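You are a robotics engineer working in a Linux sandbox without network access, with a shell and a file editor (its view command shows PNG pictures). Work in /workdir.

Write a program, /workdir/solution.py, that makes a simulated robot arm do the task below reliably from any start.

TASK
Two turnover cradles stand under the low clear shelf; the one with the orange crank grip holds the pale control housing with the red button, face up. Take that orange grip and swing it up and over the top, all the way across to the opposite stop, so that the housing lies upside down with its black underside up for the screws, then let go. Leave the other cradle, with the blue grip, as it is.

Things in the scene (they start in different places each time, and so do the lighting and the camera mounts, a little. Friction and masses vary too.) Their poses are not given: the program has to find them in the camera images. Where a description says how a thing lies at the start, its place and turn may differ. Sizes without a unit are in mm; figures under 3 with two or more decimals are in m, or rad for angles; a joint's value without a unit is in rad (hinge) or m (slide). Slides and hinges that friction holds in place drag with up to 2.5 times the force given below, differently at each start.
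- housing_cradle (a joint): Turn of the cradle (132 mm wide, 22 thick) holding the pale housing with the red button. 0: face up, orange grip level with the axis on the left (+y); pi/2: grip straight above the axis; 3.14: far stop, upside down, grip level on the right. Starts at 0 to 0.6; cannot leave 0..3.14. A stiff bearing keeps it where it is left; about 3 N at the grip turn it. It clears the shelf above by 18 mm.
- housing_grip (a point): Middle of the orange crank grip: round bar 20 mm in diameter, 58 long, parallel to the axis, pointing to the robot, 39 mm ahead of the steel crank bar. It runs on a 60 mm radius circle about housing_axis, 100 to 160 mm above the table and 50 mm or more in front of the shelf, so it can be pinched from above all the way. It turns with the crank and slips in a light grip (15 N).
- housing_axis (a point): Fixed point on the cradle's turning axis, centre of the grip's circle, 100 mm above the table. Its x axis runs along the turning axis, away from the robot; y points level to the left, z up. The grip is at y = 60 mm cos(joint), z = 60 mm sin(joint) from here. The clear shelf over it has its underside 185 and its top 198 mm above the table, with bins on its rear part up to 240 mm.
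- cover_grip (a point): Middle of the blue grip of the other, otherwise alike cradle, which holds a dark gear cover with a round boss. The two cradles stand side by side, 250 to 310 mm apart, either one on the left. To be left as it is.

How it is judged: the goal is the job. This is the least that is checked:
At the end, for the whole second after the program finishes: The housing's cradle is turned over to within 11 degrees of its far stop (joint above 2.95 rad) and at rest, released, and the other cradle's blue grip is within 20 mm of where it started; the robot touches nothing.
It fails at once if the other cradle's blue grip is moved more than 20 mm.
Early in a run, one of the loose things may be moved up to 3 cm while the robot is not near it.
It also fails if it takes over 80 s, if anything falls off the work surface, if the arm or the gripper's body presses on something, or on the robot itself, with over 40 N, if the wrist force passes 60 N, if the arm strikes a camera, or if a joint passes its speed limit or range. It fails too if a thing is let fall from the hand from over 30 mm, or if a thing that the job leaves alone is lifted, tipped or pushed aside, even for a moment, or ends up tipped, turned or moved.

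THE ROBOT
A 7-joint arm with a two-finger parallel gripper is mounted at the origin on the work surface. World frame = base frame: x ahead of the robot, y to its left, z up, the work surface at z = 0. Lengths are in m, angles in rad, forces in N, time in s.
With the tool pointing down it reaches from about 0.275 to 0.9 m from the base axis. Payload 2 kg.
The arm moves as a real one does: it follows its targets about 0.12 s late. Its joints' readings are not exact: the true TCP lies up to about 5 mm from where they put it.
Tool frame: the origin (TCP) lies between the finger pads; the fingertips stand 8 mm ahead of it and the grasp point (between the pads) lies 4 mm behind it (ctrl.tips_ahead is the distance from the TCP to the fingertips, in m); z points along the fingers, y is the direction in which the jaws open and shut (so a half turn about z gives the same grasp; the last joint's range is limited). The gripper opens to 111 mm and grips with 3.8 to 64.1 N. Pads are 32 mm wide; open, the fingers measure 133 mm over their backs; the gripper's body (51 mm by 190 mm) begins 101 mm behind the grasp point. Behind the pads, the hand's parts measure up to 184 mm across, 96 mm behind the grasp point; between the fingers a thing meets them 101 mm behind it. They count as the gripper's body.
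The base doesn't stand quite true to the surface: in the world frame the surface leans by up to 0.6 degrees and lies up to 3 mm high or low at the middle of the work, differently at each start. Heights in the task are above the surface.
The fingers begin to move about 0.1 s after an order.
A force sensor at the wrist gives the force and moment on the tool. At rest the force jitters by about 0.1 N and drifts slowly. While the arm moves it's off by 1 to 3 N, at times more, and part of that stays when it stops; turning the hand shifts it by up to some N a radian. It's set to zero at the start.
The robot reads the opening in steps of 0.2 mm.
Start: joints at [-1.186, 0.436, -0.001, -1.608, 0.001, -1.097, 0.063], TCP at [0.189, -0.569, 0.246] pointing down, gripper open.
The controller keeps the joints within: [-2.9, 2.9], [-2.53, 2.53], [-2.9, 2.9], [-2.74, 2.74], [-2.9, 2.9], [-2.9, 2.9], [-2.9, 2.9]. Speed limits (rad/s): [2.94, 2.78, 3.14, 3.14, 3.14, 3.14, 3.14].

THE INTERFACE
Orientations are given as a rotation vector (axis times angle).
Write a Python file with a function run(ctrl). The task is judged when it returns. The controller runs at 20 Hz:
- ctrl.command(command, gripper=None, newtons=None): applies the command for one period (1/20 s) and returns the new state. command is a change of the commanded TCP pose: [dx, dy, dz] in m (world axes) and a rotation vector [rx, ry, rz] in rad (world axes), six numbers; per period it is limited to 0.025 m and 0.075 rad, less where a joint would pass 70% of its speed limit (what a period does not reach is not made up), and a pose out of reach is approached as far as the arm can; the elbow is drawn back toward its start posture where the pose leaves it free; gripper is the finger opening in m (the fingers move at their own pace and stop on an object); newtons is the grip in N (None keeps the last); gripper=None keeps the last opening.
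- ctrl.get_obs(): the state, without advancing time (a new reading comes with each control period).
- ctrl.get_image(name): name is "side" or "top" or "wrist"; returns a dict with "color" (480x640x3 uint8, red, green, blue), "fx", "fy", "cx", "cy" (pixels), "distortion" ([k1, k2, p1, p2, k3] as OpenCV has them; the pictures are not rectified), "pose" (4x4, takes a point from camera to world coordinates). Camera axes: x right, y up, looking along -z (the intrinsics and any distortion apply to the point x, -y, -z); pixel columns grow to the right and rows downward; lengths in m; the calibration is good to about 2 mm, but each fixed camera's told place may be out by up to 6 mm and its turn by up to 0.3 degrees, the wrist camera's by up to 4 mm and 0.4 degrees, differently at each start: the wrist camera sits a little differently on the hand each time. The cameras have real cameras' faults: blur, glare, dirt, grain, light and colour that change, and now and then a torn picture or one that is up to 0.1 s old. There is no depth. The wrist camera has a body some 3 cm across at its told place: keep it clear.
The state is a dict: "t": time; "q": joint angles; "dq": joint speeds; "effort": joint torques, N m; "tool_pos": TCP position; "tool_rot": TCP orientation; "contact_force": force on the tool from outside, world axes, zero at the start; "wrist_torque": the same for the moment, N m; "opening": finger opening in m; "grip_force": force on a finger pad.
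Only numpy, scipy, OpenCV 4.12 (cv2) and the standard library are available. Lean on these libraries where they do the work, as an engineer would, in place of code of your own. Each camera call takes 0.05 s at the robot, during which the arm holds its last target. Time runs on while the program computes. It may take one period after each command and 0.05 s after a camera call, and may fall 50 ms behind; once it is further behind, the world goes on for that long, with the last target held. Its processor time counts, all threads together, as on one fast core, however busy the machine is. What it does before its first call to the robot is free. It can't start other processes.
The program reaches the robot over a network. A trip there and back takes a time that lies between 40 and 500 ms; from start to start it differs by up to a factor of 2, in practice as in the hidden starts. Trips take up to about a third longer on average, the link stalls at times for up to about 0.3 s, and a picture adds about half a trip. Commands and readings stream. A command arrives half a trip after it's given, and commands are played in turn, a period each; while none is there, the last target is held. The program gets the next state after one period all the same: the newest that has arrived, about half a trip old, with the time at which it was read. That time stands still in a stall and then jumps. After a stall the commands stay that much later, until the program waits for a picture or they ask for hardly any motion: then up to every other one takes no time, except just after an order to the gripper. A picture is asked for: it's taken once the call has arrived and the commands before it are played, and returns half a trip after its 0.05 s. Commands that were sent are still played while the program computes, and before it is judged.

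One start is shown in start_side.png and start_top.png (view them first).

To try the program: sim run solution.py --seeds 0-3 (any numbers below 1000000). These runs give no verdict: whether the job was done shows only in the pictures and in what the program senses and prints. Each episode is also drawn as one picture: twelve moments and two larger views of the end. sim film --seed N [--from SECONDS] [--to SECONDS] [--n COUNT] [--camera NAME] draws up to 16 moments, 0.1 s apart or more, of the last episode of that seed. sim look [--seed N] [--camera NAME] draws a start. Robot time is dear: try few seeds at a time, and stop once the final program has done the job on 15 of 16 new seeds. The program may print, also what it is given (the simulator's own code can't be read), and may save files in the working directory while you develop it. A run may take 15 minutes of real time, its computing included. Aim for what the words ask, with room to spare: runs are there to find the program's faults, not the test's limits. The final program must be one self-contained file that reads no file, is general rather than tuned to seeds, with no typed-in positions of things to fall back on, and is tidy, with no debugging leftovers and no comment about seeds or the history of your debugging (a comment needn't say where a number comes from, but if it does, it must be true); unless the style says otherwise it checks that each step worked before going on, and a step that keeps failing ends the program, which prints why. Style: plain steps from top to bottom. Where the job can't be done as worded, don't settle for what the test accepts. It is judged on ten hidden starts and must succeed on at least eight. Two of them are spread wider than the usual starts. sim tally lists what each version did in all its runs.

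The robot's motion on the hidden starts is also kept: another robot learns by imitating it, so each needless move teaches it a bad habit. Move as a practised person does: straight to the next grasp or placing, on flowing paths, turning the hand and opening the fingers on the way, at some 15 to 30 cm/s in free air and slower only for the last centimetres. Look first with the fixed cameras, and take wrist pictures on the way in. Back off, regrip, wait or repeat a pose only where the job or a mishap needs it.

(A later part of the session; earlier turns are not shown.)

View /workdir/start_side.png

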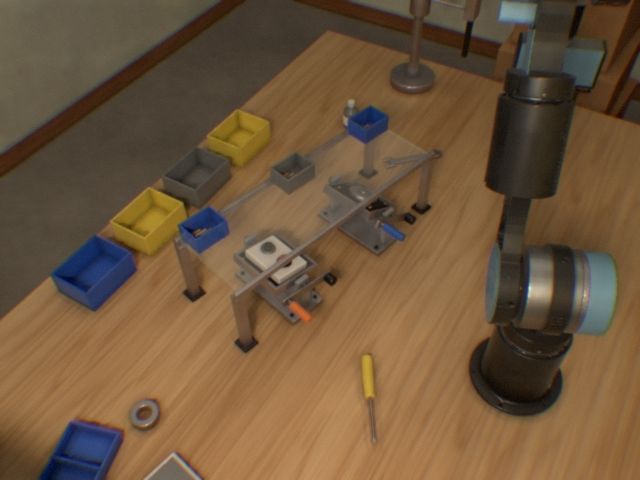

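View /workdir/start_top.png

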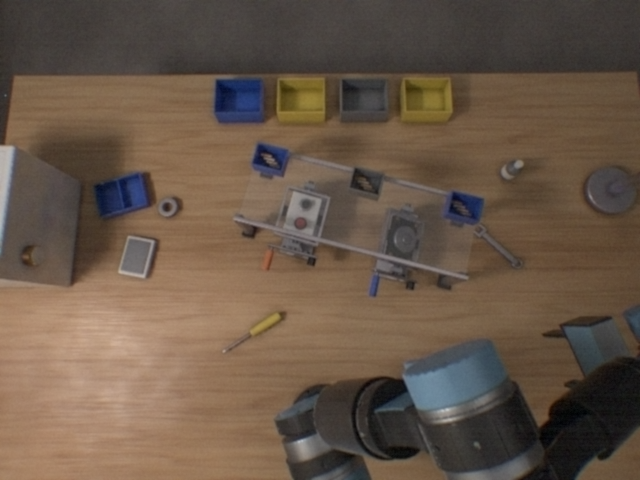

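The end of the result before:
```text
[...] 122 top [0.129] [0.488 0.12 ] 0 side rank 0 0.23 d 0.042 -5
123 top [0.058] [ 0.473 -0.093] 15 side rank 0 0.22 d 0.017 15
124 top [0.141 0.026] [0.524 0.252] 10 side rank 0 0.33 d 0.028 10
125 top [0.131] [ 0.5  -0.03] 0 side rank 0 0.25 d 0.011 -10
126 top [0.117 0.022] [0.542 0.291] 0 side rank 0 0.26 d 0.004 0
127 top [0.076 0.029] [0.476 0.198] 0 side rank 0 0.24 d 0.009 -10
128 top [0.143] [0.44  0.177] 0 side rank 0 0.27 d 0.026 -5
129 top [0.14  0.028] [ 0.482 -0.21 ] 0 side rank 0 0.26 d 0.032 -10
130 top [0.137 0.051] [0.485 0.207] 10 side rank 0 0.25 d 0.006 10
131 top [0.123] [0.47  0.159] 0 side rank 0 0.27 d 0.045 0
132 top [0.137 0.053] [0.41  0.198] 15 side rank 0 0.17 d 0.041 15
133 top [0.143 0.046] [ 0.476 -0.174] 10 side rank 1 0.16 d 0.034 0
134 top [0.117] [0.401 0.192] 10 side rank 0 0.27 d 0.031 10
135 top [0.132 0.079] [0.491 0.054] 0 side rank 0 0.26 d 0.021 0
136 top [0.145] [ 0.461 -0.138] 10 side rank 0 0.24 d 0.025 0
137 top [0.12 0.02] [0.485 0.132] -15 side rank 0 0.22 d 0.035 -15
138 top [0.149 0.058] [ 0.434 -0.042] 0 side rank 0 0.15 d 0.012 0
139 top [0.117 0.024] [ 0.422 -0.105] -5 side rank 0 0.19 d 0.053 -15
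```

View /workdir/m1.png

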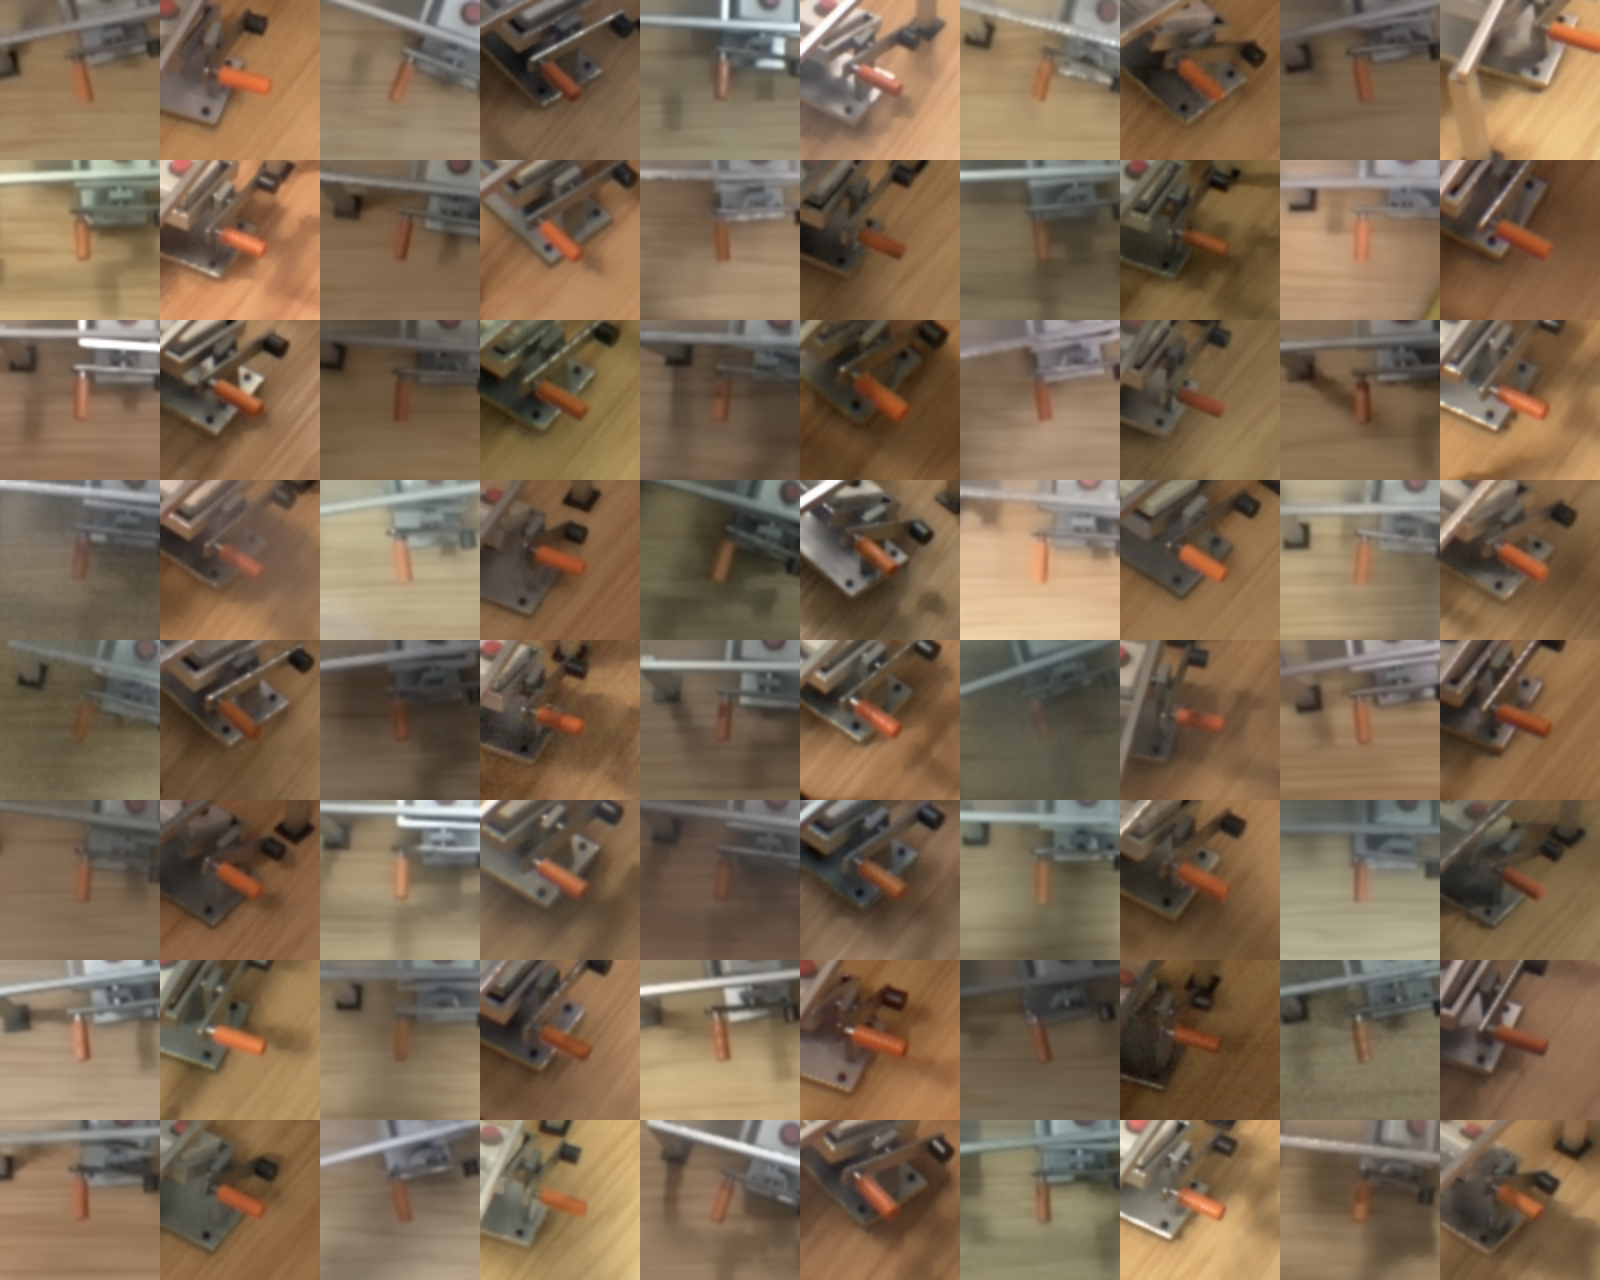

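```bash
cd /workdir; cat solution.py; python3 -m pyflakes solution.py 2>/dev/null; sim run solution.py --seeds 104,109,123,200-204
```

```text
"""Turn the housing's cradle over by its orange crank grip.

The fixed cameras find the grip, one wrist picture on the way in measures the
crank, and the hand, pointing down, carries the grip round its half circle in a
pinch light enough for the grip to turn between the pads.
"""
from typing import NamedTuple

import cv2
import numpy as np
from scipy.ndimage import map_coordinates, maximum_filter
from scipy.optimize import least_squares
from scipy.spatial.transform import Rotation

PERIOD = 0.05
UP = np.array([0.0, 0.0, 1.0])

# The crank. Distances along its axis count from the grip's middle, away from the robot.
AXIS_HEIGHT = 0.100
CRANK_RADIUS = 0.060
GRIP_DIAMETER = 0.020
GRIP_LENGTH = 0.058
# As measured in wrist pictures; the black counterweight sits opposite the grip.
GRIP_SEEN_RADIUS = 0.0095
STEM_RADIUS = 0.006
WEIGHT_RADIUS = 0.0115
WEIGHT_SPAN = (0.018, 0.035)

# The hand.
LOOK_HEIGHT = 0.230     # fingertips stay above the shelf
LOOK_BACK = 0.025       # keeps the shelf's edge from hiding the crank
HOLD_BACK = 0.008       # keeps the gripper's body away from the shelf
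HOLD_DEPTH = 0.013      # from the fingertips to the grip's middle, once it has rolled
ROLL_RADIUS = 0.009     # a little under the grip's radius, so that the hand never runs ahead
BASE_CLEARANCE = 0.33   # least distance from the base axis on the way in
OPENING = 0.055
PINCH_FORCE = 15.0
PRESS_SPEED = 0.025
PRESS_DEPTH = 0.012     # travel past the expected stop, taken up by the arm's give and by slip
STOP_FORCE = 14.0
JAM_FORCE = 38.0
TURNED_OVER = 3.04
TRIES = 3


class Failure(Exception):
    """A step that did not work."""


def heading(yaw):
    """The level unit vectors ahead and to the left."""
    return np.array([np.cos(yaw), np.sin(yaw), 0.0]), np.array([-np.sin(yaw), np.cos(yaw), 0.0])


class Crank(NamedTuple):
    """The grip's middle, the direction of the axis and the cradle's turn."""

    grip: np.ndarray
    yaw: float
    angle: float

    def grip_at(self, angle):
        _, left = heading(self.yaw)
        return self.grip + CRANK_RADIUS * ((np.cos(angle) - np.cos(self.angle)) * left
                                           + (np.sin(angle) - np.sin(self.angle)) * UP)

    def turned_to(self, grip):
        """The same crank with its grip seen at a new place."""
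        _, left = heading(self.yaw)
        spoke = grip - (self.grip_at(0) + self.grip_at(np.pi)) / 2
        return Crank(grip, self.yaw, np.pi / 2 - np.arctan2(spoke @ left, spoke @ UP))


# ---------------------------------------------------------------- seeing

class View:
    """A calibrated picture, with layers in which the grip and the counterweight stand out."""

    def __init__(self, image):
        self.matrix = np.array([[image["fx"], 0, image["cx"]], [0, image["fy"], image["cy"]], [0, 0, 1]])
        self.distortion = np.asarray(image["distortion"], float)
        pose = np.asarray(image["pose"])
        self.origin = pose[:3, 3]
        self.axes = pose[:3, :3] * [1, -1, -1]
        smooth = cv2.GaussianBlur(image["color"].astype(np.float32), (0, 0), 0.8)
        red, green, blue = cv2.split(cv2.log(smooth + 12))
        self.redness = red - green
        self.orangeness = red - 0.6 * green - 0.4 * blue
        self.darkness = -np.log(smooth[..., 0] + 40)

    def project(self, points):
        local = (points - self.origin) @ self.axes
        pixels, _ = cv2.projectPoints(local, np.zeros(3), np.zeros(3), self.matrix, self.distortion)
        return pixels[:, 0]

    def plan(self, corner, shape, cell):
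        """The redness on the level plane through corner: rows along x, columns along y."""
        to_world = np.column_stack([[0, cell, 0], [cell, 0, 0], corner - self.origin])
        to_plan = np.linalg.inv(self.axes.T @ to_world)
        maps = cv2.initUndistortRectifyMap(self.matrix, self.distortion, to_plan, np.eye(3),
                                           shape[::-1], cv2.CV_32FC1)
        return cv2.remap(self.redness, *maps, cv2.INTER_LINEAR, borderMode=cv2.BORDER_REPLICATE)


def red_bars(view, middle, size, cell):
    """Grip-sized bars redder than the table, in a level rectangle: (score, place, yaw), best first."""
    corner = middle - np.array([size[0], size[1], 0]) / 2
    shape = (int(size[0] / cell), int(size[1] / cell))
    plan = view.plan(corner, shape, cell)
    plan = cv2.GaussianBlur(np.maximum(plan, np.percentile(plan, 65)), (0, 0), 0.003 / cell)

    def shifted(layer, offset):
        shift = np.array([[1, 0, -offset[1] / cell], [0, 1, -offset[0] / cell]])
        return cv2.warpAffine(layer, shift, shape[::-1], borderMode=cv2.BORDER_REPLICATE)

    yaws = np.radians(np.arange(-50, 51, 5))
    scores = np.empty((len(yaws),) + shape, np.float32)
    for i, yaw in enumerate(yaws):
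        ahead, left = heading(yaw)
        ridge = plan - np.maximum(shifted(plan, 0.018 * left), shifted(plan, -0.018 * left))
        parts = np.array([shifted(ridge, s * ahead) for s in np.linspace(-0.021, 0.021, 5)])
        scores[i] = 0.7 * parts.min(axis=0) + 0.3 * parts.mean(axis=0)
    best = scores.max(axis=0)
    peaks = np.argwhere((best == maximum_filter(best, int(0.04 / cell))) & (best > 0.02))
    bars = [(best[r, c], corner + [r * cell, c * cell, 0], yaws[scores[:, r, c].argmax()]) for r, c in peaks]
    return sorted(bars, key=lambda bar: -bar[0])


def triangulate_grip(top, side):
    """The rough place and yaw of the bar on which both fixed cameras agree."""
    reach_middle, reach_size = np.array([0.525, 0.0, AXIS_HEIGHT + 0.017]), (0.65, 1.2)
    top_bars, side_bars = (red_bars(view, reach_middle, reach_size, 0.003)[:12] for view in (top, side))
    matches = []
    for top_score, top_place, top_yaw in top_bars:
        for side_score, side_place, side_yaw in side_bars:
            rays = np.column_stack([top_place - top.origin, side.origin - side_place])
            lengths = np.linalg.lstsq(rays, side.origin - top.origin, rcond=None)[0]
            gap = side.origin - top.origin - rays @ lengths
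            place = top.origin + lengths[0] * rays[:, 0] + gap / 2
            if np.linalg.norm(gap) < 0.035 and 0.07 < place[2] < 0.17 and abs(top_yaw - side_yaw) < 0.4:
                matches.append((top_score * side_score, place, (top_yaw + side_yaw) / 2))
    if not matches:
        raise Failure("the fixed cameras do not show the orange grip")
    return max(matches, key=lambda match: match[0])[1:]


def outline(view, middle, ahead, radius, length, ends):
    """Points on the outline of a level cylinder, and the outward direction at each.

    ends lists (-1 for the near end or 1 for the far end, radius of the rim seen there).
    """
    facing = view.origin - middle
    facing -= (facing @ ahead) * ahead
    facing /= np.linalg.norm(facing)
    across = np.cross(facing, ahead)
    along = np.linspace(-0.38, 0.38, int(length / 0.003))[:, None] * length * ahead
    arc = np.linspace(-0.95, 0.95, 11)[:, None]
    rim = np.sin(arc) * across + np.cos(arc) * facing
    parts = [(along + sign * radius * across, sign * across) for sign in (-1, 1)]
    parts += [(sign * length / 2 * ahead + size * rim, sign * ahead) for sign, size in ends]
    return (middle + np.vstack([points for points, _ in parts]),
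            np.vstack([np.tile(outward, (len(points), 1)) for points, outward in parts]))


def grip_outline(view, crank):
    ahead, _ = heading(crank.yaw)
    ends = [(-1, 0.85 * GRIP_SEEN_RADIUS), (1, STEM_RADIUS)]
    return outline(view, crank.grip, ahead, GRIP_SEEN_RADIUS, GRIP_LENGTH, ends)


def weight_outline(view, crank):
    ahead, _ = heading(crank.yaw)
    near, far = WEIGHT_SPAN
    middle = crank.grip_at(crank.angle + np.pi) + (near + far) / 2 * ahead
    return outline(view, middle, ahead, WEIGHT_RADIUS, far - near, [(-1, 0.85 * WEIGHT_RADIUS)])


def find_edges(view, layer, points, outward, reach):
    """Where layer falls most steeply within reach pixels of each point: (pixel, normal, fall)."""
    pixels = view.project(points)
    normals = view.project(points + 0.001 * outward) - pixels
    normals /= np.linalg.norm(normals, axis=1, keepdims=True)
    offsets = np.arange(-reach - 1, reach + 1.1, 0.25)
    samples = pixels[:, None] + offsets[:, None] * normals[:, None]
    profiles = map_coordinates(layer, samples.T[::-1], order=1, mode="nearest").T
    falls, offsets = profiles[:, :-8] - profiles[:, 8:], offsets[4:-4]
    steepest = falls.max(axis=1)
    near_peak = abs(offsets - offsets[falls.argmax(axis=1), None]) < 2
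    weights = np.clip(falls - 0.6 * steepest[:, None], 1e-9, None) * near_peak
    return pixels + normals * (weights @ offsets / weights.sum(axis=1))[:, None], normals, steepest


def best_match(view, shape, layer, cranks):
    """Of several cranks, the one whose outline lies on the strongest edges."""
    return max(cranks, key=lambda crank: find_edges(view, layer, *shape(view, crank), 2)[2].mean())


def fit_outlines(view, crank, parts, reach):
    """Move the crank onto the edges near its parts, each a pair (outline function, layer).

    Also gives the share of points that fit, on the side or end where that share is least.
    """
    seen = [find_edges(view, layer, *shape(view, crank), reach) for shape, layer in parts]
    edges, normals, falls = (np.concatenate(column) for column in zip(*seen))

    def residuals(x):
        trial = Crank(x[:3], x[3], x[4])
        pixels = view.project(np.vstack([shape(view, trial)[0] for shape, _ in parts]))
        return np.r_[((pixels - edges) * normals).sum(axis=1), (trial.grip_at(0)[2] - AXIS_HEIGHT) / 0.01]

    fit = least_squares(residuals, np.hstack(crank), loss="soft_l1", f_scale=0.7, x_scale="jac",
                        ftol=1e-3, max_nfev=12)
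    fits = (abs(fit.fun[:-1]) < 1.2) & (falls > 0.03)
    outward = np.vstack([shape(view, crank)[1] for shape, _ in parts])
    stretches = np.split(fits, np.flatnonzero(np.diff(outward, axis=0).any(axis=1)) + 1)
    return Crank(fit.x[:3], fit.x[3], fit.x[4]), min(stretch.mean() for stretch in stretches)


def measure_grip(view, expected):
    """The crank from its grip alone, in a wrist picture: the angle follows from the grip's height."""
    part = (grip_outline, view.orangeness)
    for _, place, yaw in red_bars(view, expected, (0.16, 0.16), 0.002)[:3]:
        ahead, left = heading(yaw)
        for slide in (0.009 * left, 0.016 * ahead):
            crank = best_match(view, *part, [Crank(place + s * slide, yaw, 0.3) for s in np.linspace(-1, 1, 15)])
            place = crank.grip
        for reach in (5, 4, 2):
            crank, share = fit_outlines(view, crank, [part], reach)
        rise = (crank.grip[2] - AXIS_HEIGHT) / CRANK_RADIUS
        if share > 0.35 and -0.3 < rise < 1.3:
            return crank._replace(angle=np.arcsin(min(rise, 1)))
    raise Failure("the wrist camera does not show the orange grip clearly")


def measure_crank(view, expected):
    """The crank as it starts; the counterweight, where it shows clearly, sharpens angle and yaw."""
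    from_grip = measure_grip(view, expected)
    parts = [(grip_outline, view.orangeness), (weight_outline, view.darkness)]
    crank = best_match(view, *parts[1], [from_grip._replace(angle=a) for a in np.arange(-0.1, 0.8, 0.02)])
    for reach in (4, 2):
        crank, share = fit_outlines(view, crank, parts, reach)
    if share < 0.35 or abs(crank.angle - from_grip.angle) > 0.25:
        crank = from_grip
    return crank._replace(angle=max(crank.angle, 0.0))


def look(ctrl, cameras, measure, *args):
    """Measure something in new pictures, taking them again if they are no good."""
    for _ in range(TRIES):
        try:
            return measure(*(View(ctrl.get_image(name)) for name in cameras), *args)
        except Failure as failure:
            reason = failure
    raise reason


# ---------------------------------------------------------------- moving

def strides(length, speed, ramp, end_speed=0.0):
    """The share of a path covered after each period: ease in, cruise, ease out to end_speed."""
    count = int(np.ceil(max(length / speed + ramp, 2 * ramp) / PERIOD))
    time = (np.arange(count) + 0.5) * PERIOD
    rise, fall = (np.sin(np.pi / 2 * np.minimum(t / ramp, 1)) ** 2 for t in (time, time[::-1]))
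    pace = rise * (fall + (1 - fall) * end_speed / speed)
    return np.cumsum(pace) / pace.sum()


class Arm:
    """Keeps track of the commanded pose and streams paths to the controller."""

    def __init__(self, ctrl):
        self.ctrl = ctrl
        self.state = ctrl.get_obs()
        self.place = np.array(self.state["tool_pos"])
        self.turn = Rotation.from_rotvec(self.state["tool_rot"])

    def step(self, place, turn=None, opening=None):
        turn = self.turn if turn is None else turn
        change = np.r_[place - self.place, (turn * self.turn.inv()).as_rotvec()]
        self.state = self.ctrl.command(change, gripper=opening, newtons=PINCH_FORCE)
        self.place, self.turn = place, turn

    def wait_for(self, condition, seconds, opening=None):
        """Hold still until the state meets the condition; False if it does not in time."""
        for _ in range(round(seconds / PERIOD)):
            self.step(self.place, opening=opening)
            if condition(self.state):
                return True
        return False

    def glide(self, via, goal, yaw, speed, ramp):
        """Move to goal on a curve that leans toward via, ending open and pointing down."""
        start, start_turn = self.place, self.turn
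        twist = (Rotation.from_euler("xz", [np.pi, yaw]) * start_turn.inv()).as_rotvec()
        length = np.linalg.norm(via - start) + np.linalg.norm(goal - via)
        for s in strides(max(length, speed * np.linalg.norm(twist)), speed, ramp):
            place = (1 - s) ** 2 * start + 2 * s * (1 - s) * via + s ** 2 * goal
            self.step(place, Rotation.from_rotvec(s * twist) * start_turn, OPENING)


def look_place(grip, yaw):
    ahead, _ = heading(yaw)
    return np.r_[(grip - LOOK_BACK * ahead)[:2], LOOK_HEIGHT]


def roll_to_come(angle):
    """How far the grip has yet to roll toward the fingertips.

    While it rises, the turning grip would wedge against the pad that pushes it
    if it had to slide there, so the hand rises further and lets it roll. The
    rolling fades out toward the top, where the grip slides freely.
    """
    fade_start, fade_end = np.radians([55, 80])
    fading = fade_end - np.clip(angle, fade_start, fade_end)
    return ROLL_RADIUS * (max(fade_start - angle, 0) + fading ** 2 / (2 * (fade_end - fade_start)))


def hold_place(arm, crank, angle):
    """Where the TCP is when it holds the grip at this angle."""
    ahead, _ = heading(crank.yaw)
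    depth = HOLD_DEPTH + roll_to_come(angle) - arm.ctrl.tips_ahead
    return crank.grip_at(angle) - HOLD_BACK * ahead - depth * UP


def holds_grip(state):
    return abs(state["opening"] - GRIP_DIAMETER) < 0.002 and state["grip_force"] > 0.8 * PINCH_FORCE


# ---------------------------------------------------------------- the steps

def approach(arm, grip, yaw):
    """Go to where the wrist camera sees the crank: straight, unless that passes too near the base."""
    goal = look_place(grip, yaw)
    line = np.linspace(arm.place, goal) * [1, 1, 0]
    nearest = min(line, key=np.linalg.norm)
    bulge = nearest * max(BASE_CLEARANCE / np.linalg.norm(nearest) - 1, 0)
    arm.glide((arm.place + goal) / 2 + 2 * bulge, goal, yaw, speed=0.28, ramp=0.7)


def pinch(arm, crank):
    """Come down over the grip and close on it. Gives how far to the left the grip drew the hand."""
    goal = hold_place(arm, crank, crank.angle)
    arm.glide(goal + 0.08 * UP, goal, crank.yaw, speed=0.20, ramp=0.5)
    if not arm.wait_for(holds_grip, 2.5, opening=0.0):
        raise Failure("the fingers did not close on the grip")
    _, left = heading(crank.yaw)
    return (arm.state["tool_pos"] - goal) @ left


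def swing(arm, crank, shift):
    """Carry the grip over the top to the height of the far stop."""
    _, left = heading(crank.yaw)
    sweep = np.pi - crank.angle
    path = strides(CRANK_RADIUS * sweep, speed=0.12, ramp=0.6, end_speed=PRESS_SPEED)
    for i, s in enumerate(path):
        aside = min((i + 1) / 6, 1) * shift
        arm.step(hold_place(arm, crank, crank.angle + s * sweep) + aside * left)
        if np.linalg.norm(arm.state["contact_force"]) > JAM_FORCE:
            raise Failure("the crank jammed")
        if arm.state["opening"] < GRIP_DIAMETER / 2:
            raise Failure("the grip slipped out of the fingers")


def seat(arm):
    """Carry on slowly downward until the stop pushes back."""
    for _ in range(TRIES):
        for _ in range(round(PRESS_DEPTH / (PRESS_SPEED * PERIOD))):
            arm.step(arm.place - PRESS_SPEED * PERIOD * UP)
        if arm.wait_for(lambda state: state["contact_force"][2] > STOP_FORCE, 1.4):
            return
    raise Failure("the far stop was not felt")


def let_go(arm, yaw):
    """Open the fingers and rise clear. Gives about where the grip was left."""
    if not arm.wait_for(lambda state: state["opening"] > GRIP_DIAMETER + 0.004, 2.5, opening=OPENING):
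        raise Failure("the fingers did not open")
    ahead, _ = heading(yaw)
    grip = arm.place + HOLD_BACK * ahead + HOLD_DEPTH * UP
    arm.glide(arm.place + 0.07 * UP, look_place(grip, yaw), yaw, speed=0.22, ramp=0.45)
    return grip


def turn_over(ctrl):
    arm = Arm(ctrl)
    grip, yaw = look(ctrl, ("top", "side"), triangulate_grip)
    approach(arm, grip, yaw)
    crank = look(ctrl, ("wrist",), measure_crank, grip)
    for _ in range(TRIES):
        try:
            shift = pinch(arm, crank)
            swing(arm, crank, shift)
            seat(arm)
        except Failure as failure:
            print(f"Letting go to look again: {failure}.")
        grip = let_go(arm, crank.yaw)
        crank = crank.turned_to(look(ctrl, ("wrist",), measure_grip, grip).grip)
        if crank.angle > TURNED_OVER:
            print(f"Turned over and released: the crank is seen at {crank.angle:.2f} rad.")
            return
    raise Failure(f"the crank is still at {crank.angle:.2f} rad after {TRIES} tries")


def run(ctrl):
    try:
        turn_over(ctrl)
    except Failure as failure:
        print(f"Stopped: {failure}.")
seed 104: ran (14.89 s, 0.47 s of it while the program computed)
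  peaks (forces smoothed over 0.04 s; joint_speed as a share of its limit): {'wrist_N': 27.66, 'joint_speed': 0.19}
  printed:
    Turned over and released: the crank is seen at 3.17 rad.
seed 109: ran (15.12 s, 0.36 s of it while the program computed)
  peaks (forces smoothed over 0.04 s; joint_speed as a share of its limit): {'wrist_N': 24.74, 'joint_speed': 0.19}
  printed:
    Turned over and released: the crank is seen at 3.17 rad.
seed 123: ran (14.13 s, 0.43 s of it while the program computed)
  peaks (forces smoothed over 0.04 s; joint_speed as a share of its limit): {'wrist_N': 32.1, 'joint_speed': 0.16}
  printed:
    Turned over and released: the crank is seen at 3.18 rad.
seed 200: ran (14.28 s, 0.17 s of it while the program computed)
  peaks (forces smoothed over 0.04 s; joint_speed as a share of its limit): {'wrist_N': 28.23, 'joint_speed': 0.2}
  printed:
    Turned over and released: the crank is seen at 3.19 rad.
seed 201: ran (14.77 s, 0.3 s of it while the program computed)
  peaks (forces smoothed over 0.04 s; joint_speed as a share of its limit): {'wrist_N': 22.27, 'joint_speed': 0.18}
  printed:
    Turned over and released: the crank is seen at 3.19 rad.
seed 202: ran (13.35 s, 0.33 s of it while the program computed)
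  peaks (forces smoothed over 0.04 s; joint_speed as a share of its limit): {'wrist_N': 28.67, 'joint_speed': 0.17}
  printed:
    Turned over and released: the crank is seen at 3.17 rad.
seed 203: ran (13.56 s, 0.2 s of it while the program computed)
  peaks (forces smoothed over 0.04 s; joint_speed as a share of its limit): {'wrist_N': 33.66, 'joint_speed': 0.19}
  printed:
    Turned over and released: the crank is seen at 3.20 rad.
seed 204: ran (17.0 s, 0.14 s of it while the program computed)
  peaks (forces smoothed over 0.04 s; joint_speed as a share of its limit): {'wrist_N': 32.42, 'joint_speed': 0.18}
  printed:
    Turned over and released: the crank is seen at 3.19 rad.
seed 104 drawn, picture: /workdir/pics/film_28_104.png
seed 109 drawn, picture: /workdir/pics/film_28_109.png
seed 123 drawn, picture: /workdir/pics/film_28_123.png
seed 200 drawn, picture: /workdir/pics/film_28_200.png
seed 201 drawn, picture: /workdir/pics/film_28_201.png
seed 202 drawn, picture: /workdir/pics/film_28_202.png
seed 203 drawn, picture: /workdir/pics/film_28_203.png
seed 204 drawn, picture: /workdir/pics/film_28_204.png
8 run
```

```bash
cd /workdir; python3 -c "
import cv2,numpy as np
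I=[cv2.resize(cv2.imread(f'pics/film_28_{s}.png')[675:],None,fx=.8,fy=.8) for s in (104,109,123,200,201,202,203,204)]
cv2.imwrite('m1.png',np.vstack([np.hstack(I[i:i+2]) for i in range(0,8,2)]))"; sim film --seed 204 --from 6 --to 16 --n 16 --camera wrist
```

View /workdir/m1.png

```text
picture: /workdir/pics/part_0_204.png
```

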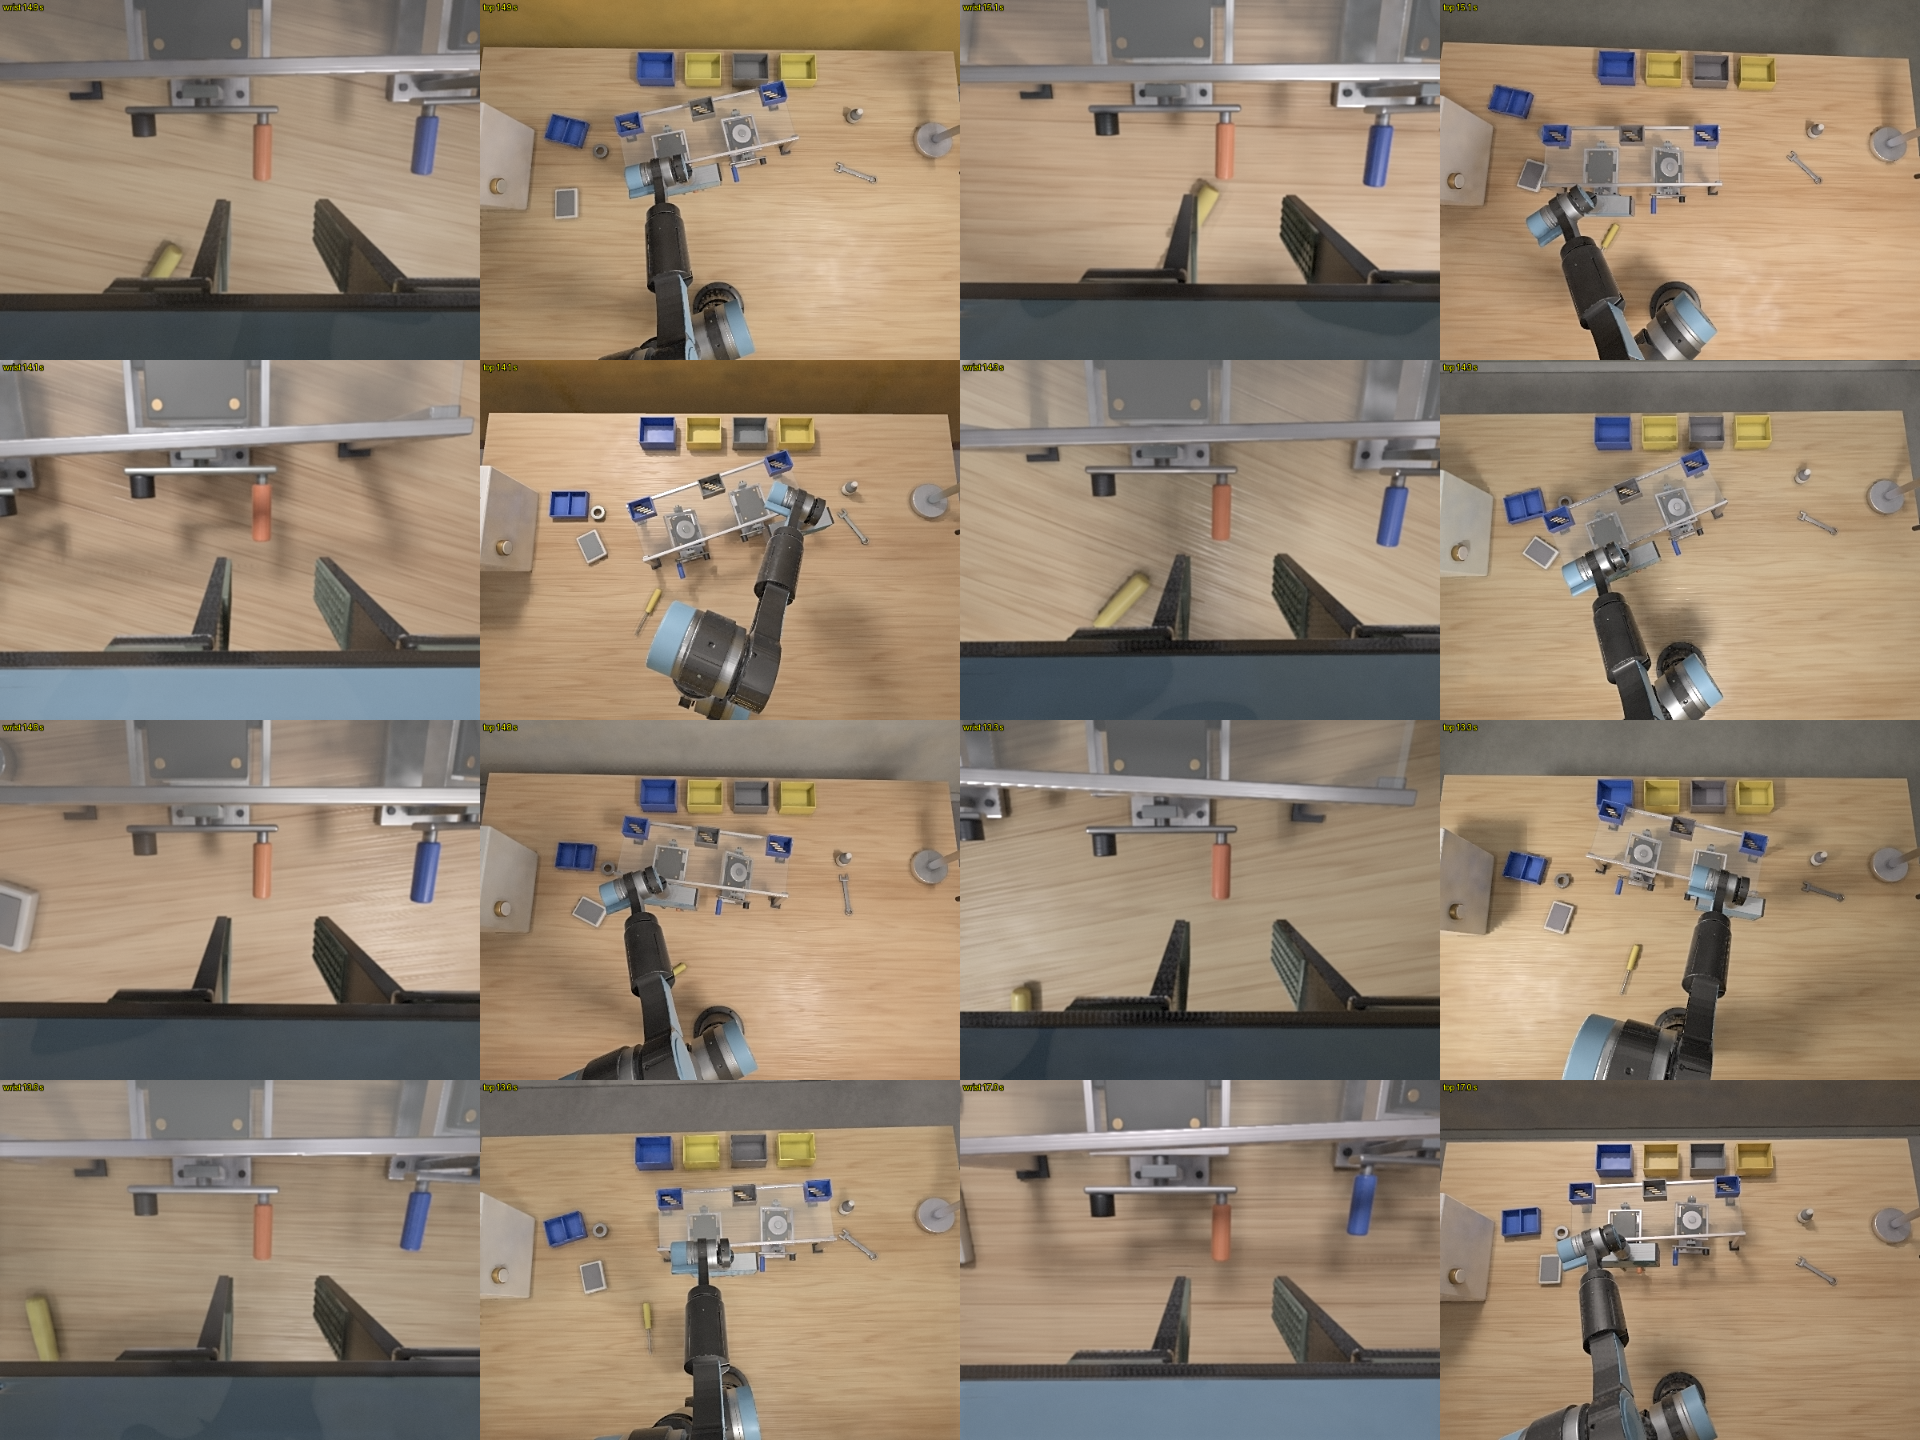

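View /workdir/pics/part_0_204.png

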